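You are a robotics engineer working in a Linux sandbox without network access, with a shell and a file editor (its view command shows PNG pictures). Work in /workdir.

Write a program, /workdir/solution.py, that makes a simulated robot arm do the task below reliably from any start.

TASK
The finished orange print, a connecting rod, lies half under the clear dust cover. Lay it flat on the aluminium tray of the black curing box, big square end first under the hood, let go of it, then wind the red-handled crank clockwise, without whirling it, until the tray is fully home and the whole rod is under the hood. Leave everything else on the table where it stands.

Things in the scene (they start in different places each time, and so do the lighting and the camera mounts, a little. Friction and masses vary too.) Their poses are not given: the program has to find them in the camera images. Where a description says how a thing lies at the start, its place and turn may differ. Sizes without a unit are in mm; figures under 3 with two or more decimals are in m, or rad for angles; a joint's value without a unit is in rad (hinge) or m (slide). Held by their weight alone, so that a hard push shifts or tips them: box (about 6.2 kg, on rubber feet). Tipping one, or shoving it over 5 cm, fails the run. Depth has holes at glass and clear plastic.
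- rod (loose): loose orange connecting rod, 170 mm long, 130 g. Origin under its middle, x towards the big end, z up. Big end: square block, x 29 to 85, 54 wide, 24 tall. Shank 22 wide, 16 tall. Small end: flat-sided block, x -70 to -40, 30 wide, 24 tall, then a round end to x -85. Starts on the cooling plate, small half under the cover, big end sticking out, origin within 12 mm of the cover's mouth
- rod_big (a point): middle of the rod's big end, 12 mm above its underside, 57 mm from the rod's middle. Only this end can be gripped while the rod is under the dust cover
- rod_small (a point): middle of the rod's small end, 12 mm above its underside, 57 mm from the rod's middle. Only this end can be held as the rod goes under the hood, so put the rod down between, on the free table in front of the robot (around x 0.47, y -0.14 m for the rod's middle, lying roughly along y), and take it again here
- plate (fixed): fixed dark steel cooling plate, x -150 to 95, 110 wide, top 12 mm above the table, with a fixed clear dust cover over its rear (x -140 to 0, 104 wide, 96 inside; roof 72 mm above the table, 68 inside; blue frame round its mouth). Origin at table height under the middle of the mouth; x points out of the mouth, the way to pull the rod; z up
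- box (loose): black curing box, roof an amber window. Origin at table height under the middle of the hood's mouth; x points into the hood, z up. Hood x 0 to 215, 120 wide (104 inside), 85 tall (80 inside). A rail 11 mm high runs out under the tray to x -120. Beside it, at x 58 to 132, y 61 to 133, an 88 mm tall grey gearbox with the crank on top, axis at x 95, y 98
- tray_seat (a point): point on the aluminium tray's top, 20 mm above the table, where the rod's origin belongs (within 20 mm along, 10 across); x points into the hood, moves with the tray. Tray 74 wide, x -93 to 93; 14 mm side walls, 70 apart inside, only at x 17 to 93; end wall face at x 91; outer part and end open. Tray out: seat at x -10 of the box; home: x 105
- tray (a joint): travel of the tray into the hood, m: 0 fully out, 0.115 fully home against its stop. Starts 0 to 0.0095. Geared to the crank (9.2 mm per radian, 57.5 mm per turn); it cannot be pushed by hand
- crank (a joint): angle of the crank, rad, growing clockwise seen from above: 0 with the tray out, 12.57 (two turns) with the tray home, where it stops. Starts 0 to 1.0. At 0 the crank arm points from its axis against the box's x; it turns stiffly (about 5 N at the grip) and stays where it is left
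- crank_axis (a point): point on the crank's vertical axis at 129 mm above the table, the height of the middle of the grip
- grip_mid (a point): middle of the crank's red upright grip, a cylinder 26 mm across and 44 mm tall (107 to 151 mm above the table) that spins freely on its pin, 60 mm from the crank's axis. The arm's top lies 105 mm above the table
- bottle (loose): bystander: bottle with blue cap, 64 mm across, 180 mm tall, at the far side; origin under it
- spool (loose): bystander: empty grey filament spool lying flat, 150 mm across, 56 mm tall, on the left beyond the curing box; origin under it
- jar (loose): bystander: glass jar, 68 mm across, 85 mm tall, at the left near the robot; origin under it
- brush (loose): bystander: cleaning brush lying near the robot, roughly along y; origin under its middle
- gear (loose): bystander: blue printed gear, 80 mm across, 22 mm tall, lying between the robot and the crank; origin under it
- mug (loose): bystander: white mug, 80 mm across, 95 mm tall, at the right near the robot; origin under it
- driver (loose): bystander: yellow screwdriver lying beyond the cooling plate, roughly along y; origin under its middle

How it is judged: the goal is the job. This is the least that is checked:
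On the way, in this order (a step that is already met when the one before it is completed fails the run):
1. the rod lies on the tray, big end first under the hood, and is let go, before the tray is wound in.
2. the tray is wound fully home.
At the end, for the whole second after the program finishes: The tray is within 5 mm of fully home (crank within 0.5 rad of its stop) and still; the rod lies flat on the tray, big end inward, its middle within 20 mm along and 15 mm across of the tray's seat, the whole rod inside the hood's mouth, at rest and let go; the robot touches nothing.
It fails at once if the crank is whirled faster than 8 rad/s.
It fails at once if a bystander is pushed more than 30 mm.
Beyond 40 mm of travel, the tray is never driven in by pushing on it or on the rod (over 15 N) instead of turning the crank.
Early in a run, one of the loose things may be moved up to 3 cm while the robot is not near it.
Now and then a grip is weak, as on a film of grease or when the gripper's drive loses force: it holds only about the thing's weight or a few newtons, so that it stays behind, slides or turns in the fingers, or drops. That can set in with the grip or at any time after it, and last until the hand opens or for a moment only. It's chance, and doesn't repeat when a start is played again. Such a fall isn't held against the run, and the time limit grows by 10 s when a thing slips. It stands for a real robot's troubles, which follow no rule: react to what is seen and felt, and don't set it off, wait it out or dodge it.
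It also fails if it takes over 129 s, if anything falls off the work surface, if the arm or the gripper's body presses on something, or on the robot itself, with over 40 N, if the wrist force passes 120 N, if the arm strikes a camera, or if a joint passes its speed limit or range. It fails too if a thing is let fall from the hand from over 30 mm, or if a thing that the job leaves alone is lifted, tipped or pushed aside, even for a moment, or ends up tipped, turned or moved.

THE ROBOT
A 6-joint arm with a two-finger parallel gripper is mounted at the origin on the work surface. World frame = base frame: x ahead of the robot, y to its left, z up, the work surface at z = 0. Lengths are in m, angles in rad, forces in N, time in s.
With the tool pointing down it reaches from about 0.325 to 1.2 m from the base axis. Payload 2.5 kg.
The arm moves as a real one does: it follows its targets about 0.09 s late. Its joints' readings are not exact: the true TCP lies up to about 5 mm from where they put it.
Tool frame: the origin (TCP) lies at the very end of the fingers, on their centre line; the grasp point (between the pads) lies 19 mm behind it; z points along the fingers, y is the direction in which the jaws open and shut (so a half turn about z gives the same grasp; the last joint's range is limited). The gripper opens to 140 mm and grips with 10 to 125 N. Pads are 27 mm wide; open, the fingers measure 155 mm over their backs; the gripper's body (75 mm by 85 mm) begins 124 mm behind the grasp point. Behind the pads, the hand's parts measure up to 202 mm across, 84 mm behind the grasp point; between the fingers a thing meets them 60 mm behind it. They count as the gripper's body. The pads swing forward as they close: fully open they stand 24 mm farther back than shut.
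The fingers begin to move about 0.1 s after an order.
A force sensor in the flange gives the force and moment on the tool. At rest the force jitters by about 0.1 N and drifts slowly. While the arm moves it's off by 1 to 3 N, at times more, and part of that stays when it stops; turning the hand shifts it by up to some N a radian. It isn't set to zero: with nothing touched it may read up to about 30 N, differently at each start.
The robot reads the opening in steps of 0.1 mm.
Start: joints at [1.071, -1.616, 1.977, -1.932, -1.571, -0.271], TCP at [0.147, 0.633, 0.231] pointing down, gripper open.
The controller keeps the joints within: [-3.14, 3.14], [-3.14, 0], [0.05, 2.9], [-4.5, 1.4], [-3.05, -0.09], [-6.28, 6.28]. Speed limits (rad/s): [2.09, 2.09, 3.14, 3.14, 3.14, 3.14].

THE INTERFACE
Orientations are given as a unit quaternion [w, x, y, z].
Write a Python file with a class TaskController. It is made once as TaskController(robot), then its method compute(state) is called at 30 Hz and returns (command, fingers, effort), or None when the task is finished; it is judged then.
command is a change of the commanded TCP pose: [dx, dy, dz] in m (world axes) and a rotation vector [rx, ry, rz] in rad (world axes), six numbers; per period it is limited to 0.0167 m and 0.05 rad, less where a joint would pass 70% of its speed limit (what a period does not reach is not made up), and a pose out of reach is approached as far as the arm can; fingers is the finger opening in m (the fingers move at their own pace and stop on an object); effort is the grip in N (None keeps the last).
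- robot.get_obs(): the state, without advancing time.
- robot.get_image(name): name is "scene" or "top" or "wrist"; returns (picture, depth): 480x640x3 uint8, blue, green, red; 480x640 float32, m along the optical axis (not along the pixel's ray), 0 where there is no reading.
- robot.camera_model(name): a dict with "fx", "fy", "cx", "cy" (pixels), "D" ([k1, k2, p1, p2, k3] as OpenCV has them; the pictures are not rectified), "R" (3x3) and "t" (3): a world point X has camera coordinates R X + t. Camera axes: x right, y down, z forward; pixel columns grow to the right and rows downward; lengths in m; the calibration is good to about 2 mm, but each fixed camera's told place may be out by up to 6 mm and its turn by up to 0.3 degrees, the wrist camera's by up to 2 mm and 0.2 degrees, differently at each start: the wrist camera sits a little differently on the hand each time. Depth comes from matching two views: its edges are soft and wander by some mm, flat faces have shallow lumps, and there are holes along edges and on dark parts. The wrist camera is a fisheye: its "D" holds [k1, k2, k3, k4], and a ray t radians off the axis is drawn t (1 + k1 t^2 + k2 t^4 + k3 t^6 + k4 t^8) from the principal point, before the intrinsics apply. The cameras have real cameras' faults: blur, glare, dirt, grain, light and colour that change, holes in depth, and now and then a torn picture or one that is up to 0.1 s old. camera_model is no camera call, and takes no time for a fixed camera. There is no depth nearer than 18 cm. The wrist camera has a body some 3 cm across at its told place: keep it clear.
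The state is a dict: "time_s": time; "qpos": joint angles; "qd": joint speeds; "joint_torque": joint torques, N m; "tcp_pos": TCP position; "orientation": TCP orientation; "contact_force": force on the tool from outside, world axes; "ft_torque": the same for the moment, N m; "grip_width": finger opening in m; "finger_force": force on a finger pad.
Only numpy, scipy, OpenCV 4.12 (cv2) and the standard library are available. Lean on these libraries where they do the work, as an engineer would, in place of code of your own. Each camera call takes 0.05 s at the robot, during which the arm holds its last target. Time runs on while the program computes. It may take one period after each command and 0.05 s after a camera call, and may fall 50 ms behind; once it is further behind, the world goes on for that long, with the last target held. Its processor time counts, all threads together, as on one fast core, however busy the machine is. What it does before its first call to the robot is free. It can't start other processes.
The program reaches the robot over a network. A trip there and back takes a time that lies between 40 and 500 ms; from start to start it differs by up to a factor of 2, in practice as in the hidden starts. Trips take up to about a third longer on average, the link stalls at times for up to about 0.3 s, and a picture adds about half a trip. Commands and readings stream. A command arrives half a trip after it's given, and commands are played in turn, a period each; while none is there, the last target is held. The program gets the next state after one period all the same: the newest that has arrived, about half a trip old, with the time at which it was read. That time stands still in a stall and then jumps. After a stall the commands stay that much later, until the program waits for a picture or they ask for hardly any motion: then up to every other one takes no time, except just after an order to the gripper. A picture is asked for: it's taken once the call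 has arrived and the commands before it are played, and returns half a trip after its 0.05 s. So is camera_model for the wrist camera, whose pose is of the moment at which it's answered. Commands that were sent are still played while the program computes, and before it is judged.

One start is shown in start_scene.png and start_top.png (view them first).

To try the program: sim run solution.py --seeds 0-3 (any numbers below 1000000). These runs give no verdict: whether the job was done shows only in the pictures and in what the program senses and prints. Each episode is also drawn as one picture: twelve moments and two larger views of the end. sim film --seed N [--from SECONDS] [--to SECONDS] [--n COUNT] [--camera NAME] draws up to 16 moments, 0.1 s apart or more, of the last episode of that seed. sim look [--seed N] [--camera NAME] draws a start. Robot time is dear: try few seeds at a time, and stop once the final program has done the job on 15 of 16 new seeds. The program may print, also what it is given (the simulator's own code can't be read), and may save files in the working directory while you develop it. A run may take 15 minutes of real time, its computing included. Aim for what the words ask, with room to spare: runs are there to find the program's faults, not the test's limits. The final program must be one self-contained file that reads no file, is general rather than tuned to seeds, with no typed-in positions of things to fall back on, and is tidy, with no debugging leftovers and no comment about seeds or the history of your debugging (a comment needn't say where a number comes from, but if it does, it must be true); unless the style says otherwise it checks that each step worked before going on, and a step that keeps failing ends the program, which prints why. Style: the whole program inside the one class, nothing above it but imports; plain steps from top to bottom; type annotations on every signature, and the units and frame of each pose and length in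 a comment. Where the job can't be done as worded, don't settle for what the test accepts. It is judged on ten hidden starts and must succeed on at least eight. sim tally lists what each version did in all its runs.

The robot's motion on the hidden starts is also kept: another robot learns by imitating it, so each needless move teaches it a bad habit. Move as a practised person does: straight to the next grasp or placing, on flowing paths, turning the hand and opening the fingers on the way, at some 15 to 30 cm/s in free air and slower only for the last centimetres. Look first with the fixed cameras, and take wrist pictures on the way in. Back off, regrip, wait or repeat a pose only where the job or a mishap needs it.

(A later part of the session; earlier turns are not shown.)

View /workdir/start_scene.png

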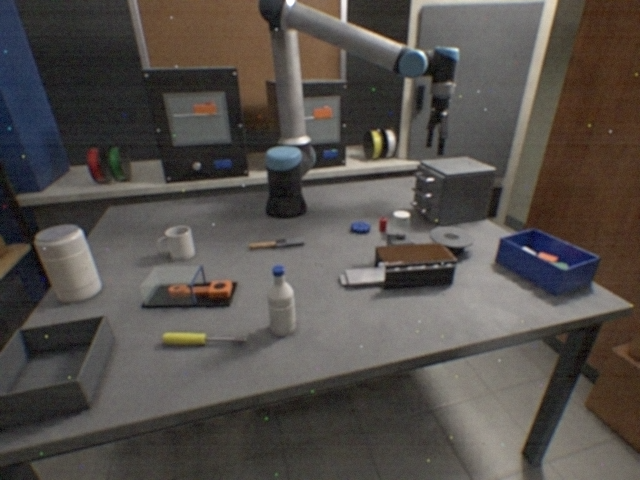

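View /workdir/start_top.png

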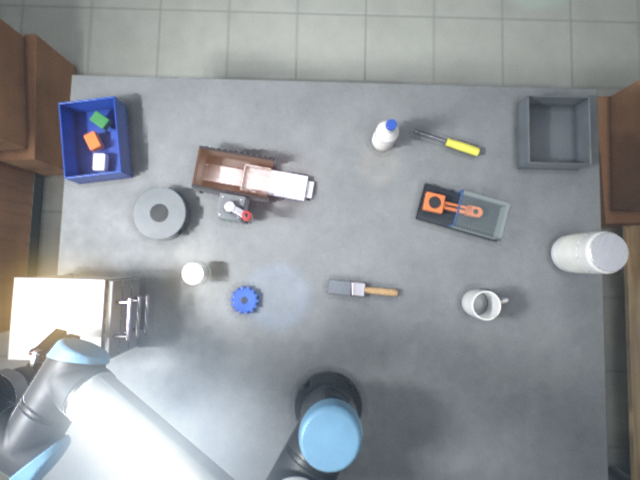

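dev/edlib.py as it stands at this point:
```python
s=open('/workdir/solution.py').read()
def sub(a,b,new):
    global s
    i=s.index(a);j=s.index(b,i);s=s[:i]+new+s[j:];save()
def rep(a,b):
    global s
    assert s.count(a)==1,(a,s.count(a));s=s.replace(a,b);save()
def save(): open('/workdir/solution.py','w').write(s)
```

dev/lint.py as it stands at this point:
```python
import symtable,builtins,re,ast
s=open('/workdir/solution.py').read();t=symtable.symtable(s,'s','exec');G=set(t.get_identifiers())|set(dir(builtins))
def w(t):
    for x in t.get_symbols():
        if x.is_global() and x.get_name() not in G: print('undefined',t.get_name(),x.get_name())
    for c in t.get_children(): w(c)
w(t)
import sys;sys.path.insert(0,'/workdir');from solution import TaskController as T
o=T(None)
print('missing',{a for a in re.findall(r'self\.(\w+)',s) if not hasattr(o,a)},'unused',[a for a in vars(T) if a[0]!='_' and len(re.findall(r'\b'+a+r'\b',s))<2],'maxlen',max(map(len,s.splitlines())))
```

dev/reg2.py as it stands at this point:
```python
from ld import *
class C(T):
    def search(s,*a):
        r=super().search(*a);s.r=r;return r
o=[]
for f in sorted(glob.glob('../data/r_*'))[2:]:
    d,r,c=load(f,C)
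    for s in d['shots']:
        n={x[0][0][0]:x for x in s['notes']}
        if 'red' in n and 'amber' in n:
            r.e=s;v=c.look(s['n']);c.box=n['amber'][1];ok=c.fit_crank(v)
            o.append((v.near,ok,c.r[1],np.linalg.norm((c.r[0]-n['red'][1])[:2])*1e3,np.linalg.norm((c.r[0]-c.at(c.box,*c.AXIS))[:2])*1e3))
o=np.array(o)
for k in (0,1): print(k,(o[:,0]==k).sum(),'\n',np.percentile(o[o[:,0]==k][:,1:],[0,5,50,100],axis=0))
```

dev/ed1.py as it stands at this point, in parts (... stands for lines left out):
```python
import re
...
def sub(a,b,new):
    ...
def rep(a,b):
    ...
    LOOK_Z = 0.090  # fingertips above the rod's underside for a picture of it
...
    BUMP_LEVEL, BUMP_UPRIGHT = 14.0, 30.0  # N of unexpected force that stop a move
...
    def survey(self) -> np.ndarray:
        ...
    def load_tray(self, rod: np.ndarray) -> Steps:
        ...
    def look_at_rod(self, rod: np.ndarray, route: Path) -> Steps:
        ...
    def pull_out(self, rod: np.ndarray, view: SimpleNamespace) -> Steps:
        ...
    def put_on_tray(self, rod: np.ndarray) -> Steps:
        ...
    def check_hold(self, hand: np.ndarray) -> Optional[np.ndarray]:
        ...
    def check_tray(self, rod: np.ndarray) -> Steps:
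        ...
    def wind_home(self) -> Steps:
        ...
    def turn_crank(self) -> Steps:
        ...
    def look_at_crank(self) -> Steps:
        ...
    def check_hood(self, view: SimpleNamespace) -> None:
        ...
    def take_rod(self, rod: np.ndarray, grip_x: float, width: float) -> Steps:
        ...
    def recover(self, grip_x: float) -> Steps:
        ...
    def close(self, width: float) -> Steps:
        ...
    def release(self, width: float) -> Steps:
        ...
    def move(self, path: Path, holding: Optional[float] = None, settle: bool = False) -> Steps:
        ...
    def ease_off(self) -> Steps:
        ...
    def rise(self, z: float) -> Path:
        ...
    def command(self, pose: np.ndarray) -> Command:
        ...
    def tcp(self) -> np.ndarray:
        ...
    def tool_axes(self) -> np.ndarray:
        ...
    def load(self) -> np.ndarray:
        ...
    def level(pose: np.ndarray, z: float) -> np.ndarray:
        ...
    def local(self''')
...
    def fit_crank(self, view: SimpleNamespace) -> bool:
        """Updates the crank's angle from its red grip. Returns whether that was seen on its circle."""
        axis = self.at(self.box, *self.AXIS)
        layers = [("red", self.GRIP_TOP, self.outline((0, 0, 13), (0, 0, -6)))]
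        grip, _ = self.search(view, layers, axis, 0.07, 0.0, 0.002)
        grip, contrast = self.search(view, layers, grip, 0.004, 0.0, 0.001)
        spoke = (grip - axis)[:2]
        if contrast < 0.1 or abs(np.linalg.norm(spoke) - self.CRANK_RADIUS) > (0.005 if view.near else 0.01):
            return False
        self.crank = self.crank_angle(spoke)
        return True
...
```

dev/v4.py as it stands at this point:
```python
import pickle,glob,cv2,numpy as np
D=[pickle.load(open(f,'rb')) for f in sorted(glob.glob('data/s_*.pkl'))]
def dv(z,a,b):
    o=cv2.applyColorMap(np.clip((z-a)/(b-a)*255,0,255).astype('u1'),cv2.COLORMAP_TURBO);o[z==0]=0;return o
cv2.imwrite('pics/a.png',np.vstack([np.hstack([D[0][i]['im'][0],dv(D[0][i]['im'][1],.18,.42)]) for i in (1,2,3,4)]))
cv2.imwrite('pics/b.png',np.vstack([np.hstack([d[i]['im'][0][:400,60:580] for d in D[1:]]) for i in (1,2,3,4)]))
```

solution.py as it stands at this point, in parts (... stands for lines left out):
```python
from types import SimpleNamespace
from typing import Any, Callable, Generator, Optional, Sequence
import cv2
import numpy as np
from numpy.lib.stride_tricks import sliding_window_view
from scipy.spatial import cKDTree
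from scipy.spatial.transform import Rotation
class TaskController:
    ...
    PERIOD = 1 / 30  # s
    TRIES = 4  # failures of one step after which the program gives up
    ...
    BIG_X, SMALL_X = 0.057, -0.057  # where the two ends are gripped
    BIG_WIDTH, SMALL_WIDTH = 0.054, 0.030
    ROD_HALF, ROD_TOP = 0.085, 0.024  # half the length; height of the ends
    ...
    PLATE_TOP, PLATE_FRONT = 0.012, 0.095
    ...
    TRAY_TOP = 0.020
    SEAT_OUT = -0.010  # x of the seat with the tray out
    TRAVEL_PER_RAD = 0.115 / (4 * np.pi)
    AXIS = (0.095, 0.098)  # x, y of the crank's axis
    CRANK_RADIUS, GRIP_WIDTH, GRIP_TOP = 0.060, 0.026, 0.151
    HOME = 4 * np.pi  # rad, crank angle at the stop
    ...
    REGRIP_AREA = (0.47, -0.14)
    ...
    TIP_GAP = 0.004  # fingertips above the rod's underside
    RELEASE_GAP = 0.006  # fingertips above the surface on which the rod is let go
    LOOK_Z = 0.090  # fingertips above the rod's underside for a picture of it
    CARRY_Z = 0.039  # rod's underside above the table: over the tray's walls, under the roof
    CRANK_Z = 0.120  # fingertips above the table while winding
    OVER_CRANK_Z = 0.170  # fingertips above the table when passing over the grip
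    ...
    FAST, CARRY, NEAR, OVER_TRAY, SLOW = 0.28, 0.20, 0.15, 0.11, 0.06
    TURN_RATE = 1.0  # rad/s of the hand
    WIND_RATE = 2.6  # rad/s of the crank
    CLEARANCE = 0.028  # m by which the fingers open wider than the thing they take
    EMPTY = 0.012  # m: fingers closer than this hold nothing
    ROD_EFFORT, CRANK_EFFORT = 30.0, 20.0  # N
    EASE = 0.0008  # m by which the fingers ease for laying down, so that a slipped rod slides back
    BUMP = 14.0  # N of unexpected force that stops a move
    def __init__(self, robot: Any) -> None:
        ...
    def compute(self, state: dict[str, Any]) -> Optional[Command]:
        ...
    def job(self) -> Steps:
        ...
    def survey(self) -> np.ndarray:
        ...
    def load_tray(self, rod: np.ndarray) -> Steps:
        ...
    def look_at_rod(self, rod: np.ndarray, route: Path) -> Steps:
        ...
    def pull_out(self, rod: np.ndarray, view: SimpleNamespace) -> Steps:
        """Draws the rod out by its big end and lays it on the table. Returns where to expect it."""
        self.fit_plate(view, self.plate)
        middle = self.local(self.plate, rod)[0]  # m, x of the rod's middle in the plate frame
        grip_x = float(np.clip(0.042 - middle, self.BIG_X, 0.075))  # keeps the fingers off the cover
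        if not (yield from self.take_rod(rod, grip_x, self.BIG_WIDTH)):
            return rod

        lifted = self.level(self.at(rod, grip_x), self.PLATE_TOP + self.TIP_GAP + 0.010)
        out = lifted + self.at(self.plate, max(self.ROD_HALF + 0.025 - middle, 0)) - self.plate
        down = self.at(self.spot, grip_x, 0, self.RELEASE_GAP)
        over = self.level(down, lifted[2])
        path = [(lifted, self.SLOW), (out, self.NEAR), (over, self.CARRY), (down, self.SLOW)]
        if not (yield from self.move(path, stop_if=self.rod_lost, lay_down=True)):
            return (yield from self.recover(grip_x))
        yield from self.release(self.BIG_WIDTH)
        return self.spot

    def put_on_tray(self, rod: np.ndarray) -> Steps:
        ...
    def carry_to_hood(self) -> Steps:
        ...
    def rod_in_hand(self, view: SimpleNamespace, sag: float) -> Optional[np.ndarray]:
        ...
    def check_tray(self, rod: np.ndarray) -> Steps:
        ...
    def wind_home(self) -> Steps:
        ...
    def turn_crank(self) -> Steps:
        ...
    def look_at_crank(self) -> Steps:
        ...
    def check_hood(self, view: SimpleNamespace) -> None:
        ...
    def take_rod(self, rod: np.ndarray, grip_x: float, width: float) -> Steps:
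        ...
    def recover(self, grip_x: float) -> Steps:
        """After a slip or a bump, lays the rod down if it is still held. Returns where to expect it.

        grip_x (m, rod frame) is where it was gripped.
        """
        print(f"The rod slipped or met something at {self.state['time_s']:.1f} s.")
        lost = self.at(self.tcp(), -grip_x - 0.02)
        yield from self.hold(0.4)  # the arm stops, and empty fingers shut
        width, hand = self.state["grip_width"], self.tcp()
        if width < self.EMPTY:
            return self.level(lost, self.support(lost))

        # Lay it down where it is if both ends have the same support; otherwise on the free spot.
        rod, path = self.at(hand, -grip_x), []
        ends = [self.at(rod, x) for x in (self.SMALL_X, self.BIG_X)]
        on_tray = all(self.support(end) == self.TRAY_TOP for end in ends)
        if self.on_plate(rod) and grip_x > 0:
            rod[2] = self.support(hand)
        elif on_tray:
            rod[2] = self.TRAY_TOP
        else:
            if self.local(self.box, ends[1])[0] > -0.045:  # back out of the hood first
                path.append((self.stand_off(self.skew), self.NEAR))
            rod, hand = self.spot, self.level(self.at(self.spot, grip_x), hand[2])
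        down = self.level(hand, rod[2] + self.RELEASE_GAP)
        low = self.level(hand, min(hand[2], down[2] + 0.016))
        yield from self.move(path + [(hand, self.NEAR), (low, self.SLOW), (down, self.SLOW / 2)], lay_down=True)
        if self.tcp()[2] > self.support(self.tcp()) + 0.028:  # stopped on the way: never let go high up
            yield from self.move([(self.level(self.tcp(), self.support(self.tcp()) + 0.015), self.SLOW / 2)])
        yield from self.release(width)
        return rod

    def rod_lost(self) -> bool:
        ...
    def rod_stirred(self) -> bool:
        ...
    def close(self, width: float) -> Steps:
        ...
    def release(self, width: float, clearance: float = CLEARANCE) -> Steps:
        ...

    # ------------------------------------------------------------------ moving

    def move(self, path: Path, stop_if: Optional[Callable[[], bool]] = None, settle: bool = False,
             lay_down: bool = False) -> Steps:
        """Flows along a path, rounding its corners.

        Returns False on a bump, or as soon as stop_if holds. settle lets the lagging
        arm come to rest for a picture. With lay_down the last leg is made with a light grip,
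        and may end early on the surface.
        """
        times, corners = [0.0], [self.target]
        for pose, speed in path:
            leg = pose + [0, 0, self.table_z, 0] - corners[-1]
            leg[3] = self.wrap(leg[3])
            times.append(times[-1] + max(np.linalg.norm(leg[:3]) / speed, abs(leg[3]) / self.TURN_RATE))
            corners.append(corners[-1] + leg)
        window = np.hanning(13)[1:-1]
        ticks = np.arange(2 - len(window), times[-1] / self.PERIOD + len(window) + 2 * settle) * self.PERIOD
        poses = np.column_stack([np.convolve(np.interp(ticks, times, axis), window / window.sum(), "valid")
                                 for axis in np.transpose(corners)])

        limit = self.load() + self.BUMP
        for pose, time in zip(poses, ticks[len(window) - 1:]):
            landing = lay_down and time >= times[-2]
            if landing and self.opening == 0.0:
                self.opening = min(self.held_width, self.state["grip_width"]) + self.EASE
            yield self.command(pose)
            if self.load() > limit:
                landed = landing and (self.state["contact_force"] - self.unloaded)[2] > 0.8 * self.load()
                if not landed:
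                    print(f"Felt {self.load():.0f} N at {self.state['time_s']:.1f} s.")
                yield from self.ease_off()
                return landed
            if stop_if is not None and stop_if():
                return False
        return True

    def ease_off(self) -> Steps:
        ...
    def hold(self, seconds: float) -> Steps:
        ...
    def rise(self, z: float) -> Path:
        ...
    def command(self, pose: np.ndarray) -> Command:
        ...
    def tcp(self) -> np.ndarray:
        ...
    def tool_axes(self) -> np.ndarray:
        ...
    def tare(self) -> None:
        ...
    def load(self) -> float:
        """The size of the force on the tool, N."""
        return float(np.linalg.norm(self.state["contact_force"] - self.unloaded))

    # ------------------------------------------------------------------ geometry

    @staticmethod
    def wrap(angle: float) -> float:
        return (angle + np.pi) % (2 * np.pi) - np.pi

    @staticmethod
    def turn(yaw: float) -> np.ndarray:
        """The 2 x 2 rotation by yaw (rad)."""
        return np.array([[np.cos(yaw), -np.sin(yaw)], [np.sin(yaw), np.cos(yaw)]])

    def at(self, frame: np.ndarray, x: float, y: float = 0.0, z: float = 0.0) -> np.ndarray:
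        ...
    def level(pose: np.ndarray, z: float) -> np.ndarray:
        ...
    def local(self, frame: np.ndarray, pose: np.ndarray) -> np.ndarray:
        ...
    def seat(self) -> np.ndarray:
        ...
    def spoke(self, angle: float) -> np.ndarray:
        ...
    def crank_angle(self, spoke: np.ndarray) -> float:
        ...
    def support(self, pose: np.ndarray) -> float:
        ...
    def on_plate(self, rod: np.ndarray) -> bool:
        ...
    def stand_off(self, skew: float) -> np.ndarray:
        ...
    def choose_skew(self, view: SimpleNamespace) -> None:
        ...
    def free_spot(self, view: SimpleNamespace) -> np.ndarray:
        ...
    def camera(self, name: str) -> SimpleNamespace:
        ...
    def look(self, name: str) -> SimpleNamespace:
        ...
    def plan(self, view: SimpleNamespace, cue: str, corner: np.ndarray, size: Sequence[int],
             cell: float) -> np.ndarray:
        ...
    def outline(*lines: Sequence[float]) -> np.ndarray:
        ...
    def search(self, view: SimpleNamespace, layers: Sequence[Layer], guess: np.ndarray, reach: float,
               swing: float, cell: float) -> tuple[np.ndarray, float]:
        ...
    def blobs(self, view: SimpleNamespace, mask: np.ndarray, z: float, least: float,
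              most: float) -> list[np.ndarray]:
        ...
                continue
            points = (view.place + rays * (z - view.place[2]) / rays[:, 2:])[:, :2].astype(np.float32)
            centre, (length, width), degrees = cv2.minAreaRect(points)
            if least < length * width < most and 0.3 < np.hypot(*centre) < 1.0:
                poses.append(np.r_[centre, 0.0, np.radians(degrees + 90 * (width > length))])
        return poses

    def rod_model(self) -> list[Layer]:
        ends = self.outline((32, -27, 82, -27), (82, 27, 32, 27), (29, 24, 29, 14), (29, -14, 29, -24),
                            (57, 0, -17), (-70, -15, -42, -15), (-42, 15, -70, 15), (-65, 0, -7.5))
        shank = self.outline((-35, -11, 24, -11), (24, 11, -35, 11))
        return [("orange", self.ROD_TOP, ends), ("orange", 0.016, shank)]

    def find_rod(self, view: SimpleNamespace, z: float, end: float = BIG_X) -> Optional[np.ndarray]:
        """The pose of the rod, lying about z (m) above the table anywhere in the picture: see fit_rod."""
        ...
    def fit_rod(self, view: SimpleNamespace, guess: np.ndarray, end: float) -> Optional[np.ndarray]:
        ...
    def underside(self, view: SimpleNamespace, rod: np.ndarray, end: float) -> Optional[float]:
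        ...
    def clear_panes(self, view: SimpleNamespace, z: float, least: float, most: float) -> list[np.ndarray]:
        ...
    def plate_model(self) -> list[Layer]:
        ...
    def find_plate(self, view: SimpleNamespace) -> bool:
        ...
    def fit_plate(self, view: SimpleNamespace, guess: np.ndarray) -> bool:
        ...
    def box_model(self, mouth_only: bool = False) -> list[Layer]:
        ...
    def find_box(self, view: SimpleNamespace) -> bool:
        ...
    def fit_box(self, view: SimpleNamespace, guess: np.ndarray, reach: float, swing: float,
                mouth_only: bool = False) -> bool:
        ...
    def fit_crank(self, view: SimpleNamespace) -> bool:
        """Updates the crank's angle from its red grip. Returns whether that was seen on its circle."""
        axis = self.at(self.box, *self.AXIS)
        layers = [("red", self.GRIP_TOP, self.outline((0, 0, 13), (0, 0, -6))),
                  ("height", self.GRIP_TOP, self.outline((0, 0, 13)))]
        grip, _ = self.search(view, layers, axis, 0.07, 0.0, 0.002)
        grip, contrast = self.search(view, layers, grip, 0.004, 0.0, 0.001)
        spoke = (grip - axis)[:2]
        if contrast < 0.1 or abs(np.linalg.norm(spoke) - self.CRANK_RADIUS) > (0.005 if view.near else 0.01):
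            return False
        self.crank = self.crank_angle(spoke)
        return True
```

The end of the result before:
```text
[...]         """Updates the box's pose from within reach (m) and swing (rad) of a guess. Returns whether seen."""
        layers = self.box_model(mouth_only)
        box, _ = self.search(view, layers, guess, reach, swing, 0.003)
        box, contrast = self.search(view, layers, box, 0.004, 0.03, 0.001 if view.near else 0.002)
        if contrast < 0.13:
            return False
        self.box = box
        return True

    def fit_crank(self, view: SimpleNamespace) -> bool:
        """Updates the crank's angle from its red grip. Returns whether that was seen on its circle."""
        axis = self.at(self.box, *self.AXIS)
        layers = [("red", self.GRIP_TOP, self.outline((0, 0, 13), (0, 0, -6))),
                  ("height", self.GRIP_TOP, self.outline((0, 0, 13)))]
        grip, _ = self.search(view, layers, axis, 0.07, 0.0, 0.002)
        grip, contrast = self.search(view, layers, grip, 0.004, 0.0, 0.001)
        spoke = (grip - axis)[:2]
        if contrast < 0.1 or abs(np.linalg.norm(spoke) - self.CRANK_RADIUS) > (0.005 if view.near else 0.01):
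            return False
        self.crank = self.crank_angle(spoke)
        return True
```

```bash
cd /workdir/dev; python3 - <<'E'
from edlib import *
rep('''        layers = [("red", self.GRIP_TOP, self.outline((0, 0, 13), (0, 0, -6))),
                  ("height", self.GRIP_TOP, self.outline((0, 0, 13)))]
''','''        layers = [("red", self.GRIP_TOP, self.outline((0, 0, 13), (0, 0, -6)))]
        if view.near:  # from afar the depth is too coarse to help
            layers.append(("height", self.GRIP_TOP, self.outline((0, 0, 13))))
''')
rep('''    def rod_model(self) -> list[Layer]:
''','''    def rod_model(self) -> list[Layer]:
        """The rod's sides and the dark discs on its ends."""
''')
rep('''    def wrap(angle: float) -> float:
''','''    def wrap(angle: float) -> float:
        """The same angle (rad) between -pi and pi."""
''')
rep('''        Returns False on a bump, or as soon as stop_if holds. settle lets the lagging
        arm come to rest for a picture. With lay_down the last leg is made with a light grip,
        and may end early on the surface.''','''        Returns False on a bump, or as soon as stop_if holds. settle lets the lagging arm come
        to rest for a picture. With lay_down the last leg is made with a light grip, and may
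        end early on the surface.''')
rep("# Lay it down where it is if both ends have the same support; otherwise on the free spot.","# On the plate or wholly over the tray, lay it down where it is; otherwise on the free spot.")
rep('''the plate frame
        grip_x''','''the plate frame
        grip_x''')
E
python3 lint.py; python3 reg2.py; cd ..; sim run solution.py --seeds 100-107 | grep -v printed
```

```text
missing set() unused ['compute'] maxlen 116
0 78 
 [[ 1.     0.179  0.009 58.44 ]
 [ 1.     0.207  0.024 58.766]
 [ 1.     0.264  0.223 60.054]
 [ 1.     0.357  2.608 61.794]]
1 74 
 [[ 1.     0.335  0.016 57.888]
 [ 1.     0.439  0.139 58.197]
 [ 1.     0.502  0.49  59.147]
 [ 1.     0.537  1.317 60.186]]
seed 100: ran (28.35 s)
  peaks (forces smoothed over 0.04 s; joint_speed as a share of its limit): {'wrist_N': 21.58, 'joint_speed': 0.36}
    Done: the tray is home with the rod under the hood.
seed 101: ran (30.1 s)
  peaks (forces smoothed over 0.04 s; joint_speed as a share of its limit): {'wrist_N': 21.27, 'joint_speed': 0.36}
    Done: the tray is home with the rod under the hood.
seed 102: ran (28.65 s)
  peaks (forces smoothed over 0.04 s; joint_speed as a share of its limit): {'wrist_N': 19.72, 'joint_speed': 0.36}
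    Done: the tray is home with the rod under the hood.
seed 103: ran (30.72 s)
  peaks (forces smoothed over 0.04 s; joint_speed as a share of its limit): {'wrist_N': 19.17, 'joint_speed': 0.34}
    Done: the tray is home with the rod under the hood.
seed 104: ran (29.17 s)
  peaks (forces smoothed over 0.04 s; joint_speed as a share of its limit): {'wrist_N': 20.44, 'joint_speed': 0.38}
    Done: the tray is home with the rod under the hood.
seed 105: ran (30.87 s)
  peaks (forces smoothed over 0.04 s; joint_speed as a share of its limit): {'wrist_N': 21.49, 'joint_speed': 0.36}
    Done: the tray is home with the rod under the hood.
seed 106: ran (30.12 s)
  peaks (forces smoothed over 0.04 s; joint_speed as a share of its limit): {'wrist_N': 22.72, 'joint_speed': 0.35}
    Done: the tray is home with the rod under the hood.
seed 107: ran (29.24 s)
  peaks (forces smoothed over 0.04 s; joint_speed as a share of its limit): {'wrist_N': 19.66, 'joint_speed': 0.4}
    Done: the tray is home with the rod under the hood.
seed 100 drawn, picture: /workdir/pics/film_108_100.png
seed 101 drawn, picture: /workdir/pics/film_108_101.png
seed 102 drawn, picture: /workdir/pics/film_108_102.png
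seed 103 drawn, picture: /workdir/pics/film_108_103.png
seed 104 drawn, picture: /workdir/pics/film_108_104.png
seed 105 drawn, picture: /workdir/pics/film_108_105.png
seed 106 drawn, picture: /workdir/pics/film_108_106.png
seed 107 drawn, picture: /workdir/pics/film_108_107.png
8 run
```

```bash
cd /workdir; sim run solution.py --seeds 108-115 | grep -v -e printed -e drawn; python3 - <<'E'
import cv2,glob,numpy as np
fs=[sorted(glob.glob('pics/film_*_%d.png'%s))[-1] for s in range(100,116)]
T=[]
for s,f in zip(range(100,116),fs):
    im=cv2.imread(f);a=cv2.resize(im[790:950,250:410],(240,240));b=cv2.resize(im[780:1040,720:1130],(378,240));t=np.hstack([a,b]);cv2.putText(t,str(s),(3,18),0,.6,(0,255,255),2);T.append(t)
T+=[T[0]*0]*2
cv2.imwrite('pics/a.png',np.vstack([np.hstack(T[i:i+3]) for i in range(0,18,3)]))
E
```

View /workdir/pics/a.png

```text
seed 108: ran (35.63 s)
  peaks (forces smoothed over 0.04 s; joint_speed as a share of its limit): {'wrist_N': 40.69, 'joint_speed': 0.36}
    The rod slipped or met something at 8.2 s.
    Done: the tray is home with the rod under the hood.
seed 109: ran (32.22 s)
  peaks (forces smoothed over 0.04 s; joint_speed as a share of its limit): {'wrist_N': 21.54, 'joint_speed': 0.4}
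    Done: the tray is home with the rod under the hood.
seed 110: ran (29.85 s, 0.05 s of it while the program computed)
  peaks (forces smoothed over 0.04 s; joint_speed as a share of its limit): {'wrist_N': 23.12, 'joint_speed': 0.35}
    Done: the tray is home with the rod under the hood.
seed 111: ran (30.83 s)
  peaks (forces smoothed over 0.04 s; joint_speed as a share of its limit): {'wrist_N': 20.22, 'joint_speed': 0.39}
    Done: the tray is home with the rod under the hood.
seed 112: ran (30.19 s, 0.05 s of it while the program computed)
  peaks (forces smoothed over 0.04 s; joint_speed as a share of its limit): {'wrist_N': 23.65, 'joint_speed': 0.38}
    Done: the tray is home with the rod under the hood.
seed 113: ran (28.56 s)
  peaks (forces smoothed over 0.04 s; joint_speed as a share of its limit): {'wrist_N': 19.4, 'joint_speed': 0.38}
    Done: the tray is home with the rod under the hood.
seed 114: ran (29.21 s)
  peaks (forces smoothed over 0.04 s; joint_speed as a share of its limit): {'wrist_N': 19.17, 'joint_speed': 0.34}
    Done: the tray is home with the rod under the hood.
seed 115: ran (29.34 s)
  peaks (forces smoothed over 0.04 s; joint_speed as a share of its limit): {'wrist_N': 19.54, 'joint_speed': 0.37}
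    Done: the tray is home with the rod under the hood.
8 run
```

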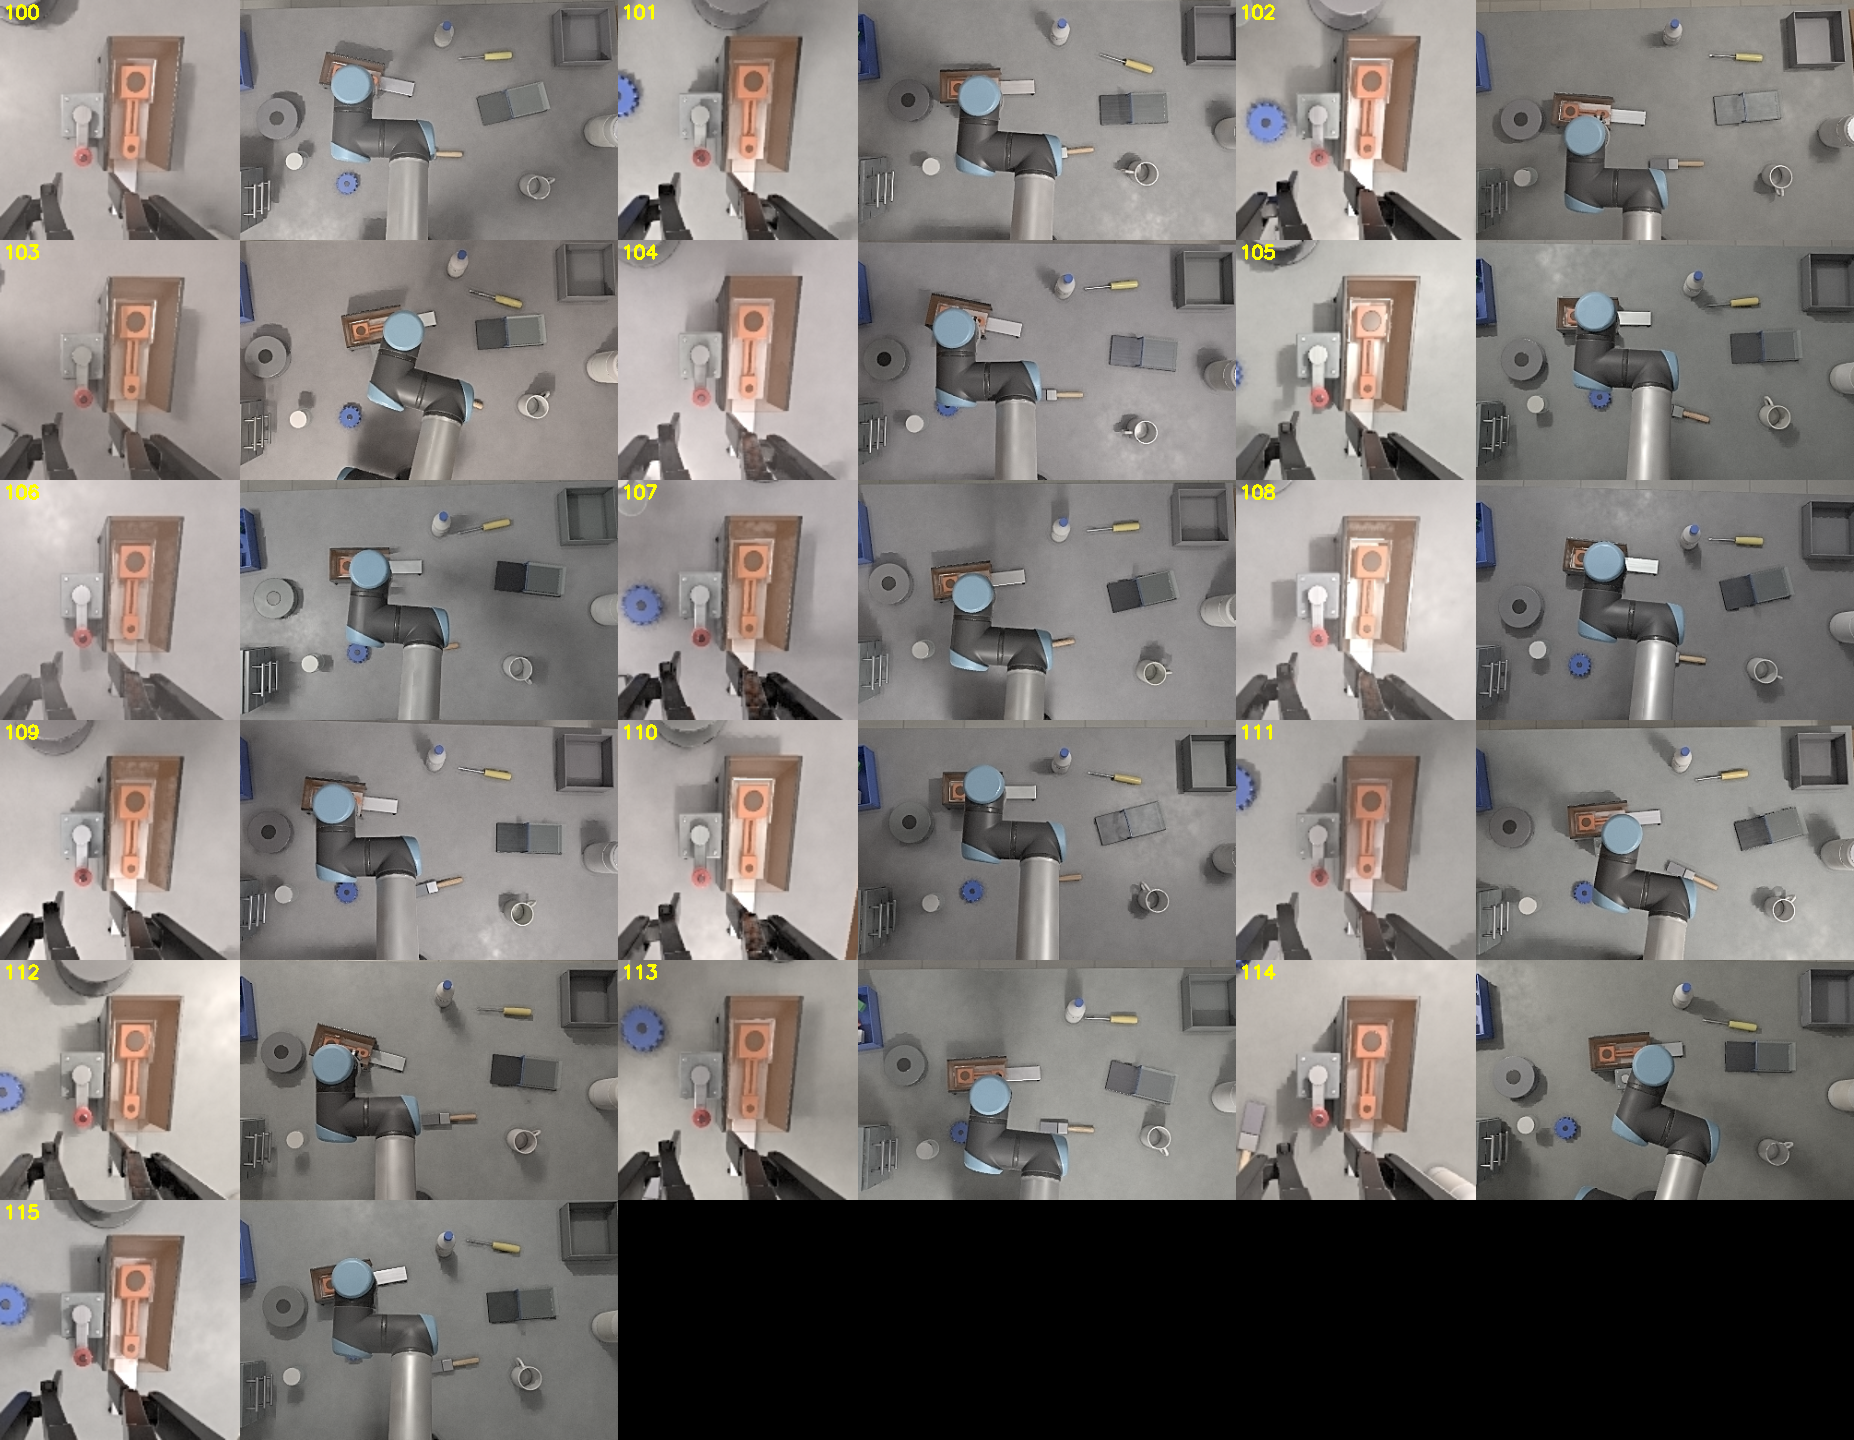

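```bash
cd /workdir; sim film --seed 108 --from 7.2 --to 14 --n 12 --camera wrist; sim tally | tail -8; cp $(ls -t pics/part_*108.png | head -1) pics/a.png; grep -n -i -e seed -e debug -e 'open(' solution.py; wc -l solution.py
```

View /workdir/pics/a.png

```text
picture: /workdir/pics/part_2_108.png
version 15, dev/run_53.py: 1 runs, on seeds 53; peak wrist force 24 N, highest fall 8 mm, largest shift of a thing to be left alone 0 mm
version 16, dev/run_52.py: 1 runs, on seeds 52; peak wrist force 32 N, highest fall 0 mm, largest shift of a thing to be left alone 0 mm
version 17, dev/run_51.py: 1 runs, on seeds 51; peak wrist force 38 N, highest fall 0 mm, largest shift of a thing to be left alone 0 mm
version 18, dev/run_53.py: 1 runs, on seeds 53; peak wrist force 20 N, highest fall 8 mm, largest shift of a thing to be left alone 0 mm
version 19, dev/run_54.py: 1 runs, on seeds 54; peak wrist force 28 N, highest fall 0 mm, largest shift of a thing to be left alone 8 mm
version 20, dev/run.py: 12 runs, on seeds 60-71; peak wrist force 7 N, highest fall 0 mm, largest shift of a thing to be left alone 0 mm
version 21, dev/run.py: 4 runs, on seeds 64-67; peak wrist force 28 N, highest fall 1 mm, largest shift of a thing to be left alone 0 mm
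version 22, solution.py as it stands: 16 runs, on seeds 100-115; peak wrist force 41 N, highest fall 0 mm, largest shift of a thing to be left alone 0 mm
838 solution.py
```

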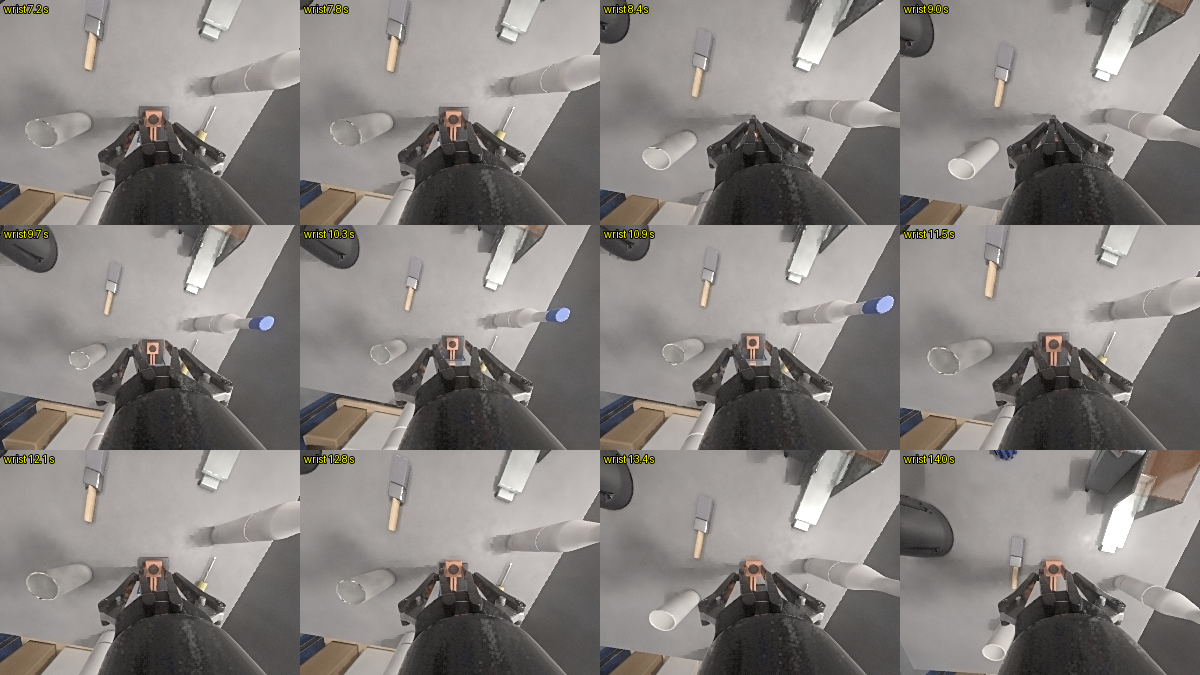

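```bash
cd /workdir; sim tally | cut -c1-260
```

```text
versions 1-10: 75 runs
version 11, dev/run_54.py: 1 runs, on seeds 54; peak wrist force 32 N, highest fall 17 mm, largest shift of a thing to be left alone 0 mm
version 12, dev/run_52.py: 1 runs, on seeds 52; peak wrist force 86 N, highest fall 10 mm, largest shift of a thing to be left alone 0 mm
version 13, dev/run_54.py: 1 runs, on seeds 54; peak wrist force 28 N, highest fall 0 mm, largest shift of a thing to be left alone 16 mm
version 14, dev/run_51.py: 1 runs, on seeds 51; peak wrist force 75 N, highest fall 2 mm, largest shift of a thing to be left alone 0 mm
version 15, dev/run_53.py: 1 runs, on seeds 53; peak wrist force 24 N, highest fall 8 mm, largest shift of a thing to be left alone 0 mm
version 16, dev/run_52.py: 1 runs, on seeds 52; peak wrist force 32 N, highest fall 0 mm, largest shift of a thing to be left alone 0 mm
version 17, dev/run_51.py: 1 runs, on seeds 51; peak wrist force 38 N, highest fall 0 mm, largest shift of a thing to be left alone 0 mm
version 18, dev/run_53.py: 1 runs, on seeds 53; peak wrist force 20 N, highest fall 8 mm, largest shift of a thing to be left alone 0 mm
version 19, dev/run_54.py: 1 runs, on seeds 54; peak wrist force 28 N, highest fall 0 mm, largest shift of a thing to be left alone 8 mm
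version 20, dev/run.py: 12 runs, on seeds 60-71; peak wrist force 7 N, highest fall 0 mm, largest shift of a thing to be left alone 0 mm
version 21, dev/run.py: 4 runs, on seeds 64-67; peak wrist force 28 N, highest fall 1 mm, largest shift of a thing to be left alone 0 mm
version 22, solution.py as it stands: 16 runs, on seeds 100-115; peak wrist force 41 N, highest fall 0 mm, largest shift of a thing to be left alone 0 mm
```

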